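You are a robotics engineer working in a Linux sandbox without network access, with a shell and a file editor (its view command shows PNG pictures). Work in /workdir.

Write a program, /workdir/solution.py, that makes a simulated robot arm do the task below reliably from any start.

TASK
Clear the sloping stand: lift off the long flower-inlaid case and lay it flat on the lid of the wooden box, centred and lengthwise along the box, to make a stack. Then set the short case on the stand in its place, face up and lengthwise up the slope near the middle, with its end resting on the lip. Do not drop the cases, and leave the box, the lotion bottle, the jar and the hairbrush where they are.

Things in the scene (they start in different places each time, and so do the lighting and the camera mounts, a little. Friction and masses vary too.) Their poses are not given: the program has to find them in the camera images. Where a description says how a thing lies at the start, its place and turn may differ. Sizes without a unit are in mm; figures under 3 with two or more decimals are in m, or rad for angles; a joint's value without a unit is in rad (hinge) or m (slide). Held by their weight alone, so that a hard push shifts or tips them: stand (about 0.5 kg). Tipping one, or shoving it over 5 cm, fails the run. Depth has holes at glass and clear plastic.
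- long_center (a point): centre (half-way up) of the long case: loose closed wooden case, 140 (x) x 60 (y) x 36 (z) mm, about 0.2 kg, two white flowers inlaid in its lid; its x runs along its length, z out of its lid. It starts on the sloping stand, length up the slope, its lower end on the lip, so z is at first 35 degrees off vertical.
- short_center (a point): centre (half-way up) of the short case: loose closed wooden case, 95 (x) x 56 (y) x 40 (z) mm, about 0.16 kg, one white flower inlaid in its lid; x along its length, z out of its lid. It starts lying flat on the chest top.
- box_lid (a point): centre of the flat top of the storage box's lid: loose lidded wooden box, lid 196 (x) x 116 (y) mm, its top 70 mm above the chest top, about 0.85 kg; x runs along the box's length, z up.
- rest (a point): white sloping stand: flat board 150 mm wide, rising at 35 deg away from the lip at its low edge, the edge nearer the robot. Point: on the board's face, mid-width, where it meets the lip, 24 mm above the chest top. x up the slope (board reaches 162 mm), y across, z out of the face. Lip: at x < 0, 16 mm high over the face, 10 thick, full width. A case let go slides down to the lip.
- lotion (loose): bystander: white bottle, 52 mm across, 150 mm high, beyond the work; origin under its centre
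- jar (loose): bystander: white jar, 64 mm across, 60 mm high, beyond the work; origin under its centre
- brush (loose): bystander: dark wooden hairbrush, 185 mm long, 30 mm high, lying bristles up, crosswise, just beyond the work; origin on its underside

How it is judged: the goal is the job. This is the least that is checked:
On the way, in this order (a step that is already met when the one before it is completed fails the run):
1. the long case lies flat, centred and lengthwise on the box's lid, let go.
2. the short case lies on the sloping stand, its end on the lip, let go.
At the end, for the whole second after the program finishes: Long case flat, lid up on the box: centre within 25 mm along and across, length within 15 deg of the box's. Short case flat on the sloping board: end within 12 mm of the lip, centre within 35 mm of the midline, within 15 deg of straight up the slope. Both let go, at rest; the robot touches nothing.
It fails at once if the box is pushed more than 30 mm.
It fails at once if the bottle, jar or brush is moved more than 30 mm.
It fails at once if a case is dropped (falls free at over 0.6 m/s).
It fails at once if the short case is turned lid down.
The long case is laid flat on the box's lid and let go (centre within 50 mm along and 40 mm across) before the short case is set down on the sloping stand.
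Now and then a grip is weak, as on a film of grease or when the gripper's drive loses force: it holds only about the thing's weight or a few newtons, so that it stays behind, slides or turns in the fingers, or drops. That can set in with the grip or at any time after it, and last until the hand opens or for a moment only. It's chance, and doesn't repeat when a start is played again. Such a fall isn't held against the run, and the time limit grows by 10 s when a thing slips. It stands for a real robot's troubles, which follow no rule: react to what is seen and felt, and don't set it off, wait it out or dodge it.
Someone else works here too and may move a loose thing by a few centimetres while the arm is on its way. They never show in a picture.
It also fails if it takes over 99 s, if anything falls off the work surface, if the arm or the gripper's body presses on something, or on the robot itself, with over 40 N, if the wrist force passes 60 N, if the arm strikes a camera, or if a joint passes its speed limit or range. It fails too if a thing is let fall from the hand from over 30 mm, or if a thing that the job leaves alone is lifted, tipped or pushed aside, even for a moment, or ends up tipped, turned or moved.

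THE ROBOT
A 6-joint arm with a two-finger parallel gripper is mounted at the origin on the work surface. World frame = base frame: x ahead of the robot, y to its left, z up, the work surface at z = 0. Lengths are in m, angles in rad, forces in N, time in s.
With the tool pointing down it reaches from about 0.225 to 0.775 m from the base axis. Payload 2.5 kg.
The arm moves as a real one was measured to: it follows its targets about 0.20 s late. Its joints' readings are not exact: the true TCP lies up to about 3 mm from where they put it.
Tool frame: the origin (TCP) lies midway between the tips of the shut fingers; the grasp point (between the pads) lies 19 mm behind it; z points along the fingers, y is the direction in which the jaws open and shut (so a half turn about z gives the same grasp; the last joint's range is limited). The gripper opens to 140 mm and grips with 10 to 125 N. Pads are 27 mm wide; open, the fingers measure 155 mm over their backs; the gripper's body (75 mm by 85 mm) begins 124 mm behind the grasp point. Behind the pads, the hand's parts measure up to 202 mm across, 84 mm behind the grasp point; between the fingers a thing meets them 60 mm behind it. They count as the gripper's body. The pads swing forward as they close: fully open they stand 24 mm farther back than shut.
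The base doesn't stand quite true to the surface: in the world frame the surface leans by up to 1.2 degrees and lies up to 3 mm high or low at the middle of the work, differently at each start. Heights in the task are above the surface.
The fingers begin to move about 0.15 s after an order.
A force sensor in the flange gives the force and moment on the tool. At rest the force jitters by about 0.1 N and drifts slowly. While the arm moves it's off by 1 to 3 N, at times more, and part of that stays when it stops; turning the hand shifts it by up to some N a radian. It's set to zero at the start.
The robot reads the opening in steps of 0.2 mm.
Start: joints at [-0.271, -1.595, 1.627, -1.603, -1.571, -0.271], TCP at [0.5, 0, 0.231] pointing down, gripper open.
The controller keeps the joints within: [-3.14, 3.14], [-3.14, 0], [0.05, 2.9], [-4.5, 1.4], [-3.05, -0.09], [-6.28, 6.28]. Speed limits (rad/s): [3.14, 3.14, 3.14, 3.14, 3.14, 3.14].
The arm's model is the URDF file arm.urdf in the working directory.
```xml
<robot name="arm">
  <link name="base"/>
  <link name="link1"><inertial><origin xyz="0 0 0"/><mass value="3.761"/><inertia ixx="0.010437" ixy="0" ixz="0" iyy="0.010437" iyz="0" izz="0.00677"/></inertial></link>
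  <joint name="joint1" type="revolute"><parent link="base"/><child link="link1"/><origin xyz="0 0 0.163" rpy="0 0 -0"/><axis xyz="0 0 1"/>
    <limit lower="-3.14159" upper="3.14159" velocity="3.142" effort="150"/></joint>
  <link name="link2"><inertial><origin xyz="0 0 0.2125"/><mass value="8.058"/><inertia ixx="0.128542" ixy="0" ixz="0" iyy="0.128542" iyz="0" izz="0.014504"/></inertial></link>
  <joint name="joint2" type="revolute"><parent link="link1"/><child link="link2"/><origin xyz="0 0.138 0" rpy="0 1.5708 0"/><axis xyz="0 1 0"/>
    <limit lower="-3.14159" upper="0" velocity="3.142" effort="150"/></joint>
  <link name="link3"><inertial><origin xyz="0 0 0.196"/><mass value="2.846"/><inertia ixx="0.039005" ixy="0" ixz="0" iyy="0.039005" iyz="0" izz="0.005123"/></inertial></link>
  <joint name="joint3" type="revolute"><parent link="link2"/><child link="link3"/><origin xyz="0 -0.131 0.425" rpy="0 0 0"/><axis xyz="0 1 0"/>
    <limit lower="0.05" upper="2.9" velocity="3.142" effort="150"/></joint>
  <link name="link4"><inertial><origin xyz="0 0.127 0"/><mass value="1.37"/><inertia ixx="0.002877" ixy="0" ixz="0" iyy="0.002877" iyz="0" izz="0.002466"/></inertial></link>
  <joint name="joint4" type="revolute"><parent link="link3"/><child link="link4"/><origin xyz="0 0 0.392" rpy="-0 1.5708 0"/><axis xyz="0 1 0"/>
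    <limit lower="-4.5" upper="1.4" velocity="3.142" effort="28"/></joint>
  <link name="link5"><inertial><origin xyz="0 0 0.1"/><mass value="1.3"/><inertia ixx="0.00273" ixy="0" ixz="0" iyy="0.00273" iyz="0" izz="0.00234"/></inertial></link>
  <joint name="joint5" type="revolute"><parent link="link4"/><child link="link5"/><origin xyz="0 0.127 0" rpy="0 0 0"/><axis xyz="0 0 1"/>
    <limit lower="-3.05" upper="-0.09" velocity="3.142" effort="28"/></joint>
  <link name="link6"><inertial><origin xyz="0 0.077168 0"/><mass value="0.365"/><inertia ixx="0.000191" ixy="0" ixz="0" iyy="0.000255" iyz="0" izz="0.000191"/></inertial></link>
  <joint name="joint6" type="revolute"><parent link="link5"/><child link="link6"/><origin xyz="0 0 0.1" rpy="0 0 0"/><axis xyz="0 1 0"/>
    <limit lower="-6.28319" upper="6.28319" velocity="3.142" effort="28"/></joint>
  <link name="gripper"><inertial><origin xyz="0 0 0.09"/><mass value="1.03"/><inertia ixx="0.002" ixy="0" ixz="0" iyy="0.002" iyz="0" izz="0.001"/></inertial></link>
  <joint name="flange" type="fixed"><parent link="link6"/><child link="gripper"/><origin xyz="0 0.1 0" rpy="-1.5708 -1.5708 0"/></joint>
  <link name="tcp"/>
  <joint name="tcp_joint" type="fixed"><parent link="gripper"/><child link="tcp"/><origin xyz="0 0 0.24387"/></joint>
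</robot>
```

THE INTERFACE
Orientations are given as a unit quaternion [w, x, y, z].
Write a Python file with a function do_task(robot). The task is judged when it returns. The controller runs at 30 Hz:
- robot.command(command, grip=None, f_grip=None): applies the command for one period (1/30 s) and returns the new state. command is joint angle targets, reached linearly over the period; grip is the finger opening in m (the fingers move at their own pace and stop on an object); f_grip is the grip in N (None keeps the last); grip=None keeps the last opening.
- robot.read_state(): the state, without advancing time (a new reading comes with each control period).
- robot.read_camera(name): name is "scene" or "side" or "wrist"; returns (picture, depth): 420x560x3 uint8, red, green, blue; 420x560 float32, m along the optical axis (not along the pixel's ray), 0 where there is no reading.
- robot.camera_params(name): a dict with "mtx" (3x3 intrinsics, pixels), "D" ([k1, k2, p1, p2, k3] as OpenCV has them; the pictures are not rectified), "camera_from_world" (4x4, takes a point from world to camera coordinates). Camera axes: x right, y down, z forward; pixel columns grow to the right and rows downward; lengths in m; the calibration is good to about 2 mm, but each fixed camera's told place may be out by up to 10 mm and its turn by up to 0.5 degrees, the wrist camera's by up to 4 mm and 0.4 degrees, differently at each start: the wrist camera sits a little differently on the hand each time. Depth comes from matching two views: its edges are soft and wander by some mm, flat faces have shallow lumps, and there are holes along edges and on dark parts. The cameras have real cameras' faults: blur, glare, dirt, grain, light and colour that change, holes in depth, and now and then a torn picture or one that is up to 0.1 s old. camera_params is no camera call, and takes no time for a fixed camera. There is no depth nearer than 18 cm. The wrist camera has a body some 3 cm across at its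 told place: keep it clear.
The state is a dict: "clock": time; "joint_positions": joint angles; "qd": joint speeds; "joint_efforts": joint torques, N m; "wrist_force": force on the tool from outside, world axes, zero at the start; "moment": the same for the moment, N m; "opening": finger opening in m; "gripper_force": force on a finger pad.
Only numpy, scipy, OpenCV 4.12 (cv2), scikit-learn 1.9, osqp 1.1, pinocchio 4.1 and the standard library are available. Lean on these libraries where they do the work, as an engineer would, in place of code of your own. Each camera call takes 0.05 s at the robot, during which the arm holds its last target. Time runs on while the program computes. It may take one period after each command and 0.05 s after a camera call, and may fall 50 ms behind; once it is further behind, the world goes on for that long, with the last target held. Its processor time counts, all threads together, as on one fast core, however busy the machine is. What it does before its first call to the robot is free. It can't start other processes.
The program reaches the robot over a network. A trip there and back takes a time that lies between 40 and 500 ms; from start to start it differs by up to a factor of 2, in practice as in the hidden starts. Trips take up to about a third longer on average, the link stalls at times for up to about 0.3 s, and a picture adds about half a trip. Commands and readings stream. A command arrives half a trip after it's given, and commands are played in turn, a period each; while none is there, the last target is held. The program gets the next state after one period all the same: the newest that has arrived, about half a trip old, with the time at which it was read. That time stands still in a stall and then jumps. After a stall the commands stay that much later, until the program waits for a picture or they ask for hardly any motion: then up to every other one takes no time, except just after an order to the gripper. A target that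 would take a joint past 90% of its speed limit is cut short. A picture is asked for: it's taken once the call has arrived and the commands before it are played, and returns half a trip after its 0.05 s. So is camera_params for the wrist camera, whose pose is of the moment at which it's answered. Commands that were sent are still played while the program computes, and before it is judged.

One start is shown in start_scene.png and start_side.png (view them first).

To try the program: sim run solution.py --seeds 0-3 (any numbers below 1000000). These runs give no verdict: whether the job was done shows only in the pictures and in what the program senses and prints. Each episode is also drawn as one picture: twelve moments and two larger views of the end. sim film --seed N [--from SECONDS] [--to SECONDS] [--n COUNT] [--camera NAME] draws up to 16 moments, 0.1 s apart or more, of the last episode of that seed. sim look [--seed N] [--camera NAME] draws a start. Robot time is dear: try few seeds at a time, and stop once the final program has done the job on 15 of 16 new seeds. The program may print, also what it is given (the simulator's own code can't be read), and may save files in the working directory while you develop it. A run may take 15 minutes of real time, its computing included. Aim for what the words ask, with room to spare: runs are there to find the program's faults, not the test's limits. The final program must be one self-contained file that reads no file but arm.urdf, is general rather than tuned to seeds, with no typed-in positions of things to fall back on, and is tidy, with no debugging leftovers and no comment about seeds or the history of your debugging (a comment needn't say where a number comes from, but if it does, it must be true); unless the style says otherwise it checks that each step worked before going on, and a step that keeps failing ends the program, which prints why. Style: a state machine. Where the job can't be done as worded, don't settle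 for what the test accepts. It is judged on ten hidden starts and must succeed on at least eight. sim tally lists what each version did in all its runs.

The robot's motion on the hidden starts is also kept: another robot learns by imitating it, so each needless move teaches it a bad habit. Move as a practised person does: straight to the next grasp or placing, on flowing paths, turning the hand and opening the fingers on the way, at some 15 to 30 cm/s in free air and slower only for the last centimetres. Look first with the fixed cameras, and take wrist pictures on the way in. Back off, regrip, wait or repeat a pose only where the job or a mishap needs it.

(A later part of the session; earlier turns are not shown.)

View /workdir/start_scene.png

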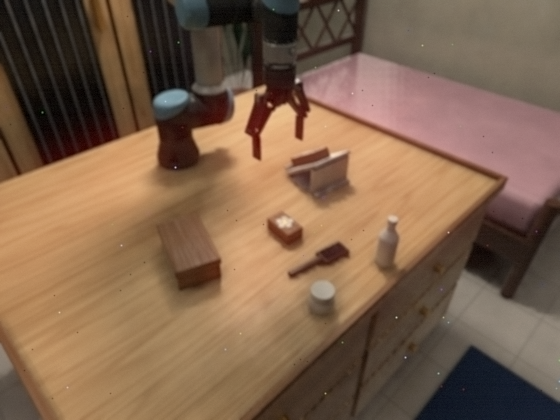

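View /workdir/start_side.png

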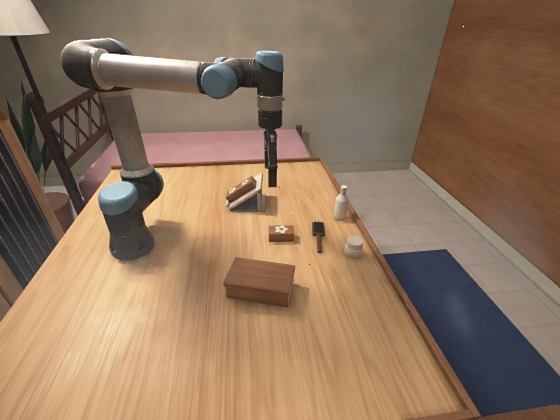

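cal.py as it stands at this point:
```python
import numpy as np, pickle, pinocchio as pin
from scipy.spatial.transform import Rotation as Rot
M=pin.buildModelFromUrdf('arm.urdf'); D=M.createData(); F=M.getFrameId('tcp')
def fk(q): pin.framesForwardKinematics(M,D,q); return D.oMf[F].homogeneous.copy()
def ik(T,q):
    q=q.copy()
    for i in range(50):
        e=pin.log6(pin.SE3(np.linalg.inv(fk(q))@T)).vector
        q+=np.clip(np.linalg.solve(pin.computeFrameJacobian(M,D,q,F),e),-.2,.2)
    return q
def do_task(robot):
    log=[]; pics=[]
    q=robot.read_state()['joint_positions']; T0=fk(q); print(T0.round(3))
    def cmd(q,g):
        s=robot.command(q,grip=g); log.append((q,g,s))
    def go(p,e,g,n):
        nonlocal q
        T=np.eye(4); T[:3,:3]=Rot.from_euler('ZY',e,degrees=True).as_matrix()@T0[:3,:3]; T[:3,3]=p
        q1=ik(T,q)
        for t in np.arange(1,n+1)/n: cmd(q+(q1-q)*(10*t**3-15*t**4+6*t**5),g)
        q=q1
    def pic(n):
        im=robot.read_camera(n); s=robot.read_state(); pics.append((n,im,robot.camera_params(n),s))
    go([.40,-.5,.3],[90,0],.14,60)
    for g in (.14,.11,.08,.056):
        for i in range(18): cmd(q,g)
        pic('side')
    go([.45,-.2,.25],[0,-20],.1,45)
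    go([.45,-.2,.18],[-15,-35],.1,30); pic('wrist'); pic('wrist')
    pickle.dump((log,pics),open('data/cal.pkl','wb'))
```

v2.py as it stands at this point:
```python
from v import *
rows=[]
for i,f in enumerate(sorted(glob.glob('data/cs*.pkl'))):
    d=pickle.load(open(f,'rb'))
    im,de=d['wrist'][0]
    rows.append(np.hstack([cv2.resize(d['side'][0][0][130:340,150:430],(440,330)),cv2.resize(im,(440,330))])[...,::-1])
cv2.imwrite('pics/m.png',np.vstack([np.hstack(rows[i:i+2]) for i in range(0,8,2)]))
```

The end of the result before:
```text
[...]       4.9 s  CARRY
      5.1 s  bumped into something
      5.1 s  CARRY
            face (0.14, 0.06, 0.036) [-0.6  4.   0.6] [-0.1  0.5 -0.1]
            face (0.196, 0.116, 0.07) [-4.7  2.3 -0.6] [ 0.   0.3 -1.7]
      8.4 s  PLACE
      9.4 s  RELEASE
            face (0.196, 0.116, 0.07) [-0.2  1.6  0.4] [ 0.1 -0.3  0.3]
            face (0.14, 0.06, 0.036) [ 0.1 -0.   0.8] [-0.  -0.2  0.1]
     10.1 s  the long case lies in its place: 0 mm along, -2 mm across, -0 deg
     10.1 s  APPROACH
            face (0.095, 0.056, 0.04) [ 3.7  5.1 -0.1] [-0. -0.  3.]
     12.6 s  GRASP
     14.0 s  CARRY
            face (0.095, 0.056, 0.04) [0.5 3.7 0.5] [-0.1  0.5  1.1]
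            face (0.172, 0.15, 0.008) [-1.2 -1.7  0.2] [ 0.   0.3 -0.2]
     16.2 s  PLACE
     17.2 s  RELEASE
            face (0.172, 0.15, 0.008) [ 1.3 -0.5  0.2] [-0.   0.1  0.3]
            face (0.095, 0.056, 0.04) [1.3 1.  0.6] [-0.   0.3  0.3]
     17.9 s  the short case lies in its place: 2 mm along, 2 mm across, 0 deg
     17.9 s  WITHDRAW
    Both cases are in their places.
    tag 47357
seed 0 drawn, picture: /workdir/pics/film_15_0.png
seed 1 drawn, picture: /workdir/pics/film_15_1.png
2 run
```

View /workdir/pics/film_15_1.png

```bash
cd /workdir; cat > show.py <<'E'
import pickle,sys,numpy as np,cv2
from cal import fk
log,pics,params,faces=pickle.load(open(f'data/r{sys.argv[1]}.pkl','rb'))
np.set_printoptions(suppress=True,linewidth=200)
if len(sys.argv)>2:
    a,b=float(sys.argv[2]),float(sys.argv[3]); st=int(sys.argv[4]) if len(sys.argv)>4 else 2
    for q,g,s in [l for l in log if a<=l[2]['clock']<=b][::st]:
        print('%.2f'%s['clock'],(1e3*fk(q)[:3,3]).round(1),(1e3*fk(s['joint_positions'])[:3,3]).round(1),round(g,3),round(s['opening'],4),round(s['gripper_force'],1),s['wrist_force'].round(1),s['moment'].round(2))
    sys.exit()
out=[]; p=params['wrist']
for i,(n,(im,de),s,k) in enumerate(pics):
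    if n!='wrist': continue
    im=im[...,::-1].copy(); z=cv2.applyColorMap(np.clip((de-.17)/.3*255,0,255).astype(np.uint8),cv2.COLORMAP_TURBO); z[de==0]=0
    for j,T,size,guess,a,kw,P in faces:
        if j==i and P is not None:
            c=np.array([[1,1,0,1],[1,-1,0,1],[-1,-1,0,1],[-1,1,0,1]])*np.r_[np.array(size)/2,1]@(np.linalg.inv(T)@P).T
            uv=cv2.projectPoints(c[:,:3].copy(),np.zeros(3),np.zeros(3),p['mtx'],p['D'])[0].round().astype(int)
            for o in (im,z): cv2.polylines(o,[uv],True,(255,0,255))
    cv2.putText(im,'%.1f'%s['clock'],(5,20),0,.7,(0,255,0),2); out.append(cv2.resize(np.vstack([im,z]),None,fx=.8,fy=.8,interpolation=cv2.INTER_AREA))
out=out[1:13]
n=3 if len(out)<=6 else 4
while len(out)%n: out.append(out[0]*0)
cv2.imwrite('pics/m.png',np.vstack([np.hstack(out[i:i+n]) for i in range(0,len(out),n)]))
E
python3 show.py 47357; python3 show.py 47357 3.4 5.8; echo; python3 show.py 47357 8.8 10.5; echo;  python3 show.py 47357 13.3 14.5; python3 show.py 47357 16.7 18.3
```

View /workdir/pics/m.png

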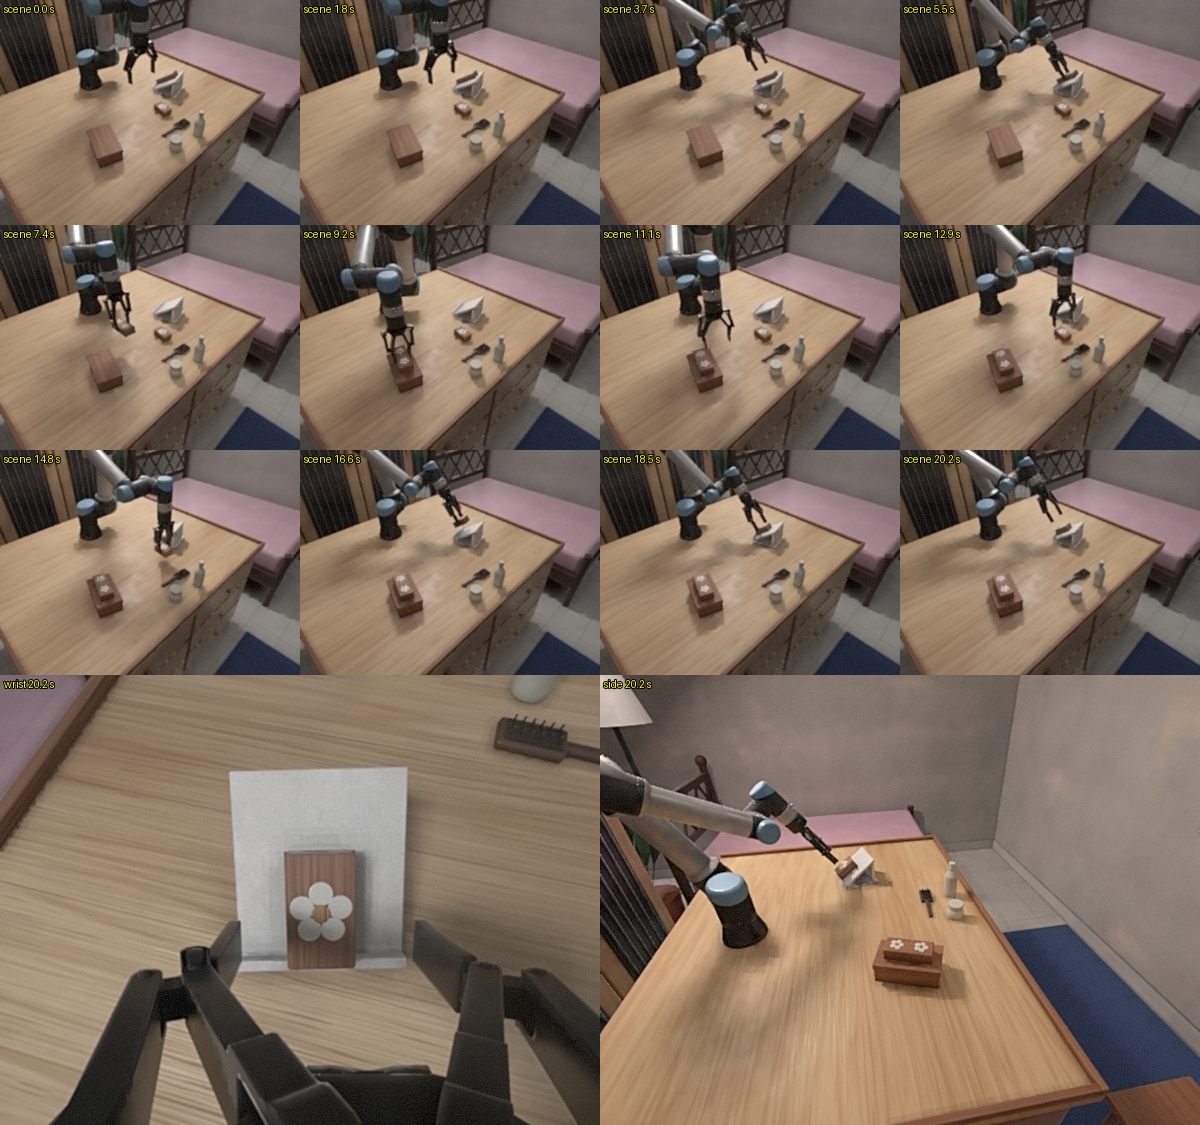

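```text
3.57 [359.5 310.8 136.4] [359.7 310.4 136.8] 0.11 0.11 0.0 [-1.1  0.1  0.5] [-0.19  1.03  0.  ]
3.63 [359.3 312.1 134.3] [359.6 310.5 136.7] 0.11 0.11 0.0 [-0.9  0.1  0.8] [-0.21  1.02  0.01]
3.70 [359.6 315.7 127.5] [359.6 310.6 136.6] 0.11 0.11 0.0 [-1.  -0.   0.7] [-0.22  1.04  0.  ]
3.77 [363.  319.7 116.7] [359.6 310.7 136.7] 0.11 0.11 0.0 [-1.   0.1  0.8] [-0.22  1.03  0.  ]
3.83 [370.  323.3 103.2] [359.6 310.7 136.6] 0.11 0.11 0.0 [-1.1  0.2  0.6] [-0.2   1.02  0.  ]
3.91 [379.  326.3  88.7] [359.6 310.8 136.4] 0.11 0.11 0.0 [-1.3  0.1  1.2] [-0.22  1.01  0.  ]
3.98 [386.2 328.4  77.5] [359.6 311.4 135.6] 0.11 0.11 0.0 [-1.7  0.1  1.2] [-0.21  0.97 -0.01]
4.04 [389.6 329.3  72.4] [359.8 313.1 132.8] 0.11 0.11 0.0 [-1.8  0.4  2.1] [-0.23  0.98 -0.  ]
4.10 [389.6 329.3  72.4] [360.9 315.4 127.9] 0.11 0.11 0.0 [-2.4  0.   1.9] [-0.26  1.01  0.  ]
4.16 [389.6 329.3  72.4] [363.5 318.1 120.6] 0.11 0.11 0.0 [-1.9  0.   2.4] [-0.26  1.03  0.02]
4.24 [389.6 329.3  72.4] [370.3 322.2 107. ] 0.11 0.11 0.0 [-1.6  0.1  1.2] [-0.27  1.02  0.02]
4.31 [389.6 329.3  72.4] [376.6 324.8  95.3] 0.11 0.11 0.0 [-0.1  0.2  0.2] [-0.28  1.02  0.02]
4.35 [389.6 329.3  72.4] [380.2 326.1  88.9] 0.0 0.11 0.0 [-0.4  0.4  0.6] [-0.29  1.02  0.01]
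4.40 [389.6 329.3  72.4] [383.5 327.2  83. ] 0.0 0.11 0.0 [-0.8  0.6  1. ] [-0.29  1.    0.  ]
4.50 [389.6 329.3  72.4] [387.1 328.4  76.3] 0.0 0.11 0.0 [-0.9  0.5  1.2] [-0.3   1.01  0.01]
4.57 [389.6 329.3  72.4] [388.2 328.8  74.4] 0.0 0.11 0.0 [-0.9  0.5  0.9] [-0.3   1.01  0.03]
4.63 [389.6 329.3  72.4] [388.9 329.   73.4] 0.0 0.11 0.0 [-1.   0.4  1.1] [-0.3   1.    0.01]
4.71 [389.6 329.3  72.4] [389.2 329.2  72.9] 0.0 0.11 0.0 [-1.3 -0.   1. ] [-0.3   1.01  0.01]
4.76 [389.6 329.3  72.4] [389.4 329.3  72.7] 0.0 0.1022 0.0 [-1.   0.3  1. ] [-0.29  0.99  0.02]
4.83 [389.6 329.3  72.4] [389.5 329.3  72.6] 0.0 0.0834 0.0 [-1.3  0.5  1.2] [-0.3   1.    0.02]
4.90 [389.6 329.3  72.4] [389.6 329.2  72.5] 0.0 0.0667 0.0 [-2.1  0.7  1. ] [-0.26  1.12  0.06]
4.97 [389.4 329.3  72.6] [389.7 329.4  72.7] 0.0 0.0589 27.8 [-1.3 -0.   2.9] [-0.21  0.74  0.02]
5.04 [388.7 329.1  73.8] [389.7 329.4  72.7] 0.0 0.0589 27.9 [-2.1 -0.4  3.6] [-0.31  0.87 -0.01]
5.10 [388.1 328.9  74.6] [389.7 329.4  72.7] 0.0 0.0589 27.9 [-2.3 -0.5  3.4] [-0.34  0.91 -0.04]
5.17 [387.6 328.8  75.4] [389.7 329.3  72.7] 0.0 0.0589 27.9 [-2.4 -0.8  3.8] [-0.38  0.9  -0.06]
5.24 [385.2 328.1  79. ] [389.7 329.4  72.7] 0.0 0.0589 27.9 [-2.5 -0.7  3.7] [-0.37  0.89 -0.06]
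5.29 [380.9 326.5  85.7] [389.6 329.4  72.7] 0.0 0.0589 27.5 [0.1 0.6 1.3] [-0.17  0.63  0.04]
5.37 [375.7 322.4  94.7] [389.2 329.2  72.8] 0.0 0.0589 27.5 [-0.3  0.6 -0.5] [-0.33  1.06  0.03]
5.44 [371.9 312.8 104. ] [388.7 329.1  73.4] 0.0 0.0589 27.5 [-0.2  0.4 -0.5] [-0.31  1.03  0.03]
5.51 [371.4 298.5 110.7] [388.2 328.9  74.2] 0.0 0.0589 27.5 [ 0.2  0.7 -1. ] [-0.3   0.99  0.02]
5.58 [373.1 280.4 115.7] [387.  328.5  75.9] 0.0 0.0589 27.5 [ 0.7  0.8 -1.6] [-0.3   1.03  0.03]
5.64 [376.3 260.3 119.4] [384.7 327.6  79.3] 0.0 0.0589 27.5 [ 0.8  1.2 -2.3] [-0.26  1.05  0.05]
5.70 [379.9 241.3 122.1] [381.8 326.   84.1] 0.0 0.0589 27.5 [-0.4  1.2 -2.4] [-0.23  1.14  0.11]
5.77 [383.8 223.1 124.2] [378.1 321.7  91.1] 0.0 0.0589 27.5 [-1.8  2.1 -2.3] [-0.23  1.52  0.14]

8.82 [ 536.  -282.8   88.7] [ 514.1 -273.6  129.5] 0.0 0.0589 27.4 [-1.9 -0.3 -1.3] [ 0.04  0.07 -0.01]
8.88 [ 536.3 -282.9   85. ] [ 515.9 -274.4  127.6] 0.0 0.0589 27.4 [-2.1 -0.2 -1. ] [ 0.05  0.09 -0.02]
8.93 [ 536.3 -282.9   82.2] [ 519.2 -275.7  124. ] 0.0 0.0589 27.4 [-2.4  0.  -1.6] [ 0.05  0.07 -0.02]
9.01 [ 536.3 -282.9   80.1] [ 524.5 -278.   116.2] 0.0 0.0589 27.4 [-1.4 -0.6 -2.1] [-0.02 -0.05 -0.01]
9.08 [ 536.3 -282.9   79.3] [ 529.2 -279.9  106.7] 0.0 0.0589 27.4 [-0.6 -1.1 -2.2] [-0.05 -0.1  -0.02]
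9.14 [ 536.3 -282.9   79.3] [ 531.8 -281.   100. ] 0.0 0.0589 27.4 [-0.9 -0.3 -1.9] [-0.04 -0.1  -0.01]
9.22 [ 536.3 -282.9   79.3] [ 533.9 -281.8   93. ] 0.0 0.0589 27.4 [-0.8 -0.4 -1.8] [-0.03 -0.08 -0.02]
9.27 [ 536.3 -282.9   79.3] [ 534.7 -282.2   89.4] 0.0 0.0589 27.4 [-1.  -0.2 -2.4] [-0.02 -0.06 -0.02]
9.31 [ 536.3 -282.9   79.3] [ 535.2 -282.4   86.9] 0.0 0.0589 27.4 [-0.9 -0.2 -2.2] [-0.01 -0.05 -0.02]
9.41 [ 536.3 -282.9   79.3] [ 535.7 -282.6   82.4] 0.11 0.0589 27.4 [-1.2 -0.2 -2.4] [-0.   -0.03 -0.02]
9.47 [ 536.3 -282.9   79.3] [ 535.9 -282.7   80.8] 0.11 0.0589 27.4 [-1.1 -0.7 -1.9] [-0.01 -0.04 -0.02]
9.54 [ 536.3 -282.9   79.3] [ 536.1 -282.8   80.1] 0.11 0.0589 27.9 [-2.4  0.7  3.9] [ 0.19  0.24 -0.02]
9.61 [ 536.3 -282.9   79.3] [ 536.3 -283.    80. ] 0.11 0.0589 28.1 [-2.5  0.6  6.1] [ 0.32  0.29 -0.02]
9.67 [ 536.3 -282.9   79.3] [ 536.4 -283.    80. ] 0.11 0.0589 28.2 [-2.6  0.7  7.3] [ 0.42  0.38 -0.01]
10.09 [ 536.3 -282.9   80.5] [ 536.2 -282.9   79.3] 0.11 0.11 0.0 [-1.3 -0.4  0.4] [-0.01 -0.02 -0.02]
10.20 [ 536.4 -282.9   85.7] [ 536.3 -282.9   79.3] 0.11 0.11 0.0 [-1.2 -0.6  0.4] [-0.   -0.02 -0.01]
10.27 [ 536.5 -282.4   95.7] [ 536.3 -282.9   79.3] 0.11 0.11 0.0 [-1.2 -0.4  0.2] [ 0.01 -0.02 -0.02]
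10.33 [ 536.6 -279.   108.7] [ 536.2 -283.    79.3] 0.11 0.11 0.0 [-1.3 -0.4  0.2] [-0.01 -0.03 -0.03]
10.38 [ 536.7 -269.4  118.8] [ 536.2 -282.9   79.3] 0.11 0.11 0.0 [-1.2 -0.6  0.2] [-0.   -0.02 -0.02]
10.47 [ 536.7 -256.9  123.9] [ 536.2 -282.9   80.3] 0.11 0.11 0.0 [-1.  -0.5 -0.2] [-0.01 -0.03 -0.01]

13.35 [535.7 121.6   9.3] [536.3 121.2  36.5] 0.106 0.1061 0.0 [ 0.4 -0.2 -0.5] [ 0.02 -0.07 -0.01]
13.43 [535.7 121.6   9.3] [535.9 121.4  23.9] 0.0 0.1061 0.0 [ 0.  -0.4 -1.5] [-0.   -0.03 -0.  ]
13.45 [535.7 121.6   9.3] [535.8 121.4  20.9] 0.0 0.1061 0.0 [-0.6 -0.8 -0.5] [ 0.01 -0.04  0.01]
13.55 [535.7 121.6   9.3] [535.6 121.5  13.7] 0.0 0.1061 0.0 [-0.2  0.1 -0.1] [ 0.01 -0.04  0.01]
13.62 [535.7 121.6   9.3] [535.7 121.5  11.4] 0.0 0.1061 0.0 [-0.1 -0.2  0. ] [ 0.   -0.04 -0.  ]
13.68 [535.7 121.6   9.3] [535.7 121.5  10.5] 0.0 0.1061 0.0 [-0.  -0.2  0.1] [ 0.   -0.05 -0.01]
13.75 [535.7 121.6   9.3] [535.7 121.6   9.9] 0.0 0.1061 0.0 [-0.1 -0.   0.3] [ 0.   -0.04 -0.  ]
13.82 [535.7 121.6   9.3] [535.7 121.6   9.6] 0.0 0.0898 0.0 [-0.   0.1 -0.3] [ 0.01 -0.04  0.  ]
13.88 [535.7 121.6   9.3] [535.7 121.6   9.5] 0.0 0.0754 0.0 [-0.1 -0.1 -0. ] [ 0.01 -0.05 -0.  ]
13.94 [535.7 121.6   9.3] [535.8 121.5   9.4] 0.0 0.0608 0.0 [-0.2  1.  -0.1] [ 0.17 -0.04 -0.  ]
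14.03 [535.7 121.6   9.6] [535.9 121.6   9.6] 0.0 0.0552 26.5 [-0.2 -0.2  3.1] [ 0.11  0.04 -0.  ]
14.08 [535.8 121.6  11.9] [535.9 121.6   9.6] 0.0 0.0552 26.4 [-0.4  0.1  3.3] [ 0.08  0.04 -0.01]
14.15 [535.9 121.6  18.3] [535.9 121.6   9.6] 0.0 0.0552 26.4 [-0.4 -0.   3.2] [ 0.08  0.07 -0.01]
14.22 [535.8 121.9  27.9] [535.9 121.6   9.6] 0.0 0.0552 26.4 [-0.5  0.   3.2] [ 0.07  0.07 -0.01]
14.28 [535.1 122.7  40.8] [535.9 121.6   9.6] 0.0 0.0552 26.4 [-0.4  0.1  3.4] [ 0.08  0.08 -0.  ]
14.33 [532.6 125.4  57.3] [535.9 121.6   9.6] 0.0 0.0552 26.3 [ 0.5 -0.2  1.2] [ 0.08 -0.22 -0.  ]
14.41 [526.6 131.4  75.5] [535.6 121.6  10. ] 0.0 0.0552 26.1 [-0.5  0.1 -2. ] [ 0.   -0.03 -0.  ]
14.49 [517.4 140.4  91.6] [535.5 121.6  13. ] 0.0 0.0552 26.1 [-0.4  0.3 -2.7] [ 0.   -0.04 -0.  ]
16.70 [375.5 309.2  64.4] [356.8 308.7 102.3] 0.0 0.0552 26.1 [-1.8  0.4  0.5] [-0.33  1.26  0.03]
16.77 [375.9 309.3  61.7] [359.7 308.6  97.7] 0.0 0.0552 26.1 [-1.8  0.1  0.6] [-0.35  1.27  0.02]
16.82 [376.  309.3  59.7] [363.  308.6  92.1] 0.0 0.0552 26.1 [-1.6  0.7 -0.4] [-0.37  1.25  0.02]
16.89 [376.  309.3  59.2] [367.  308.7  84.5] 0.0 0.0552 26.1 [-0.7  0.1 -0.4] [-0.37  1.26 -0.01]
16.95 [376.  309.3  59.2] [369.8 308.7  78.3] 0.0 0.0552 26.1 [-1.3  0.1  0. ] [-0.39  1.28 -0.  ]
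17.04 [376.  309.3  59.2] [372.9 308.9  70.6] 0.0 0.0552 26.1 [-1.2  0.2 -0.6] [-0.38  1.28  0.02]
17.11 [376.  309.3  59.2] [374.2 309.   66.4] 0.0 0.0552 26.1 [-1.3  0.4 -0.5] [-0.38  1.29  0.01]
17.18 [376.  309.3  59.2] [375.  309.1  63.4] 0.0 0.0552 26.1 [-0.9  0.7 -0.7] [-0.38  1.29  0.01]
17.22 [376.  309.3  59.2] [375.2 309.1  61.9] 0.106 0.0552 26.1 [-1.3  0.4 -0.8] [-0.37  1.31  0.01]
17.31 [376.  309.3  59.2] [376.  309.3  60.8] 0.106 0.0552 27.0 [-3.3 -0.8 10.1] [-0.39  0.28 -0.06]
17.36 [376.  309.3  59.2] [376.4 309.4  60.8] 0.106 0.0552 27.2 [-4.1 -1.3 12.4] [-0.43  0.12 -0.1 ]
17.44 [376.  309.3  59.2] [376.7 309.5  60.7] 0.106 0.0552 27.3 [-5.  -1.7 14.5] [-0.53  0.   -0.16]
17.49 [376.  309.3  59.2] [376.8 309.6  60.7] 0.106 0.0552 27.3 [-4.4 -1.4 14.8] [-0.45 -0.19 -0.13]
17.93 [375.3 309.1  60.2] [376.  309.3  59.2] 0.106 0.1061 0.0 [-1.3  0.7  1. ] [-0.3   1.02  0.01]
18.02 [372.5 308.3  64.4] [376.  309.3  59.2] 0.106 0.1061 0.0 [-1.2  0.5  1. ] [-0.3   1.02  0.02]
18.07 [367.  306.8  72.7] [376.  309.3  59.2] 0.106 0.1061 0.0 [-1.2  0.6  1.2] [-0.3   1.02  0.01]
18.15 [359.4 304.6  84.1] [376.  309.3  59.2] 0.106 0.1061 0.0 [-1.3  0.5  0.9] [-0.3   1.01  0.  ]
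18.22 [350.  302.   98.2] [376.  309.3  59.2] 0.106 0.1061 0.0 [-1.2  0.5  1.2] [-0.29  1.01  0.01]
18.28 [340.7 299.3 112.3] [375.7 309.2  59.4] 0.106 0.1061 0.0 [-0.9  0.6  1. ] [-0.31  1.02  0.02]
```

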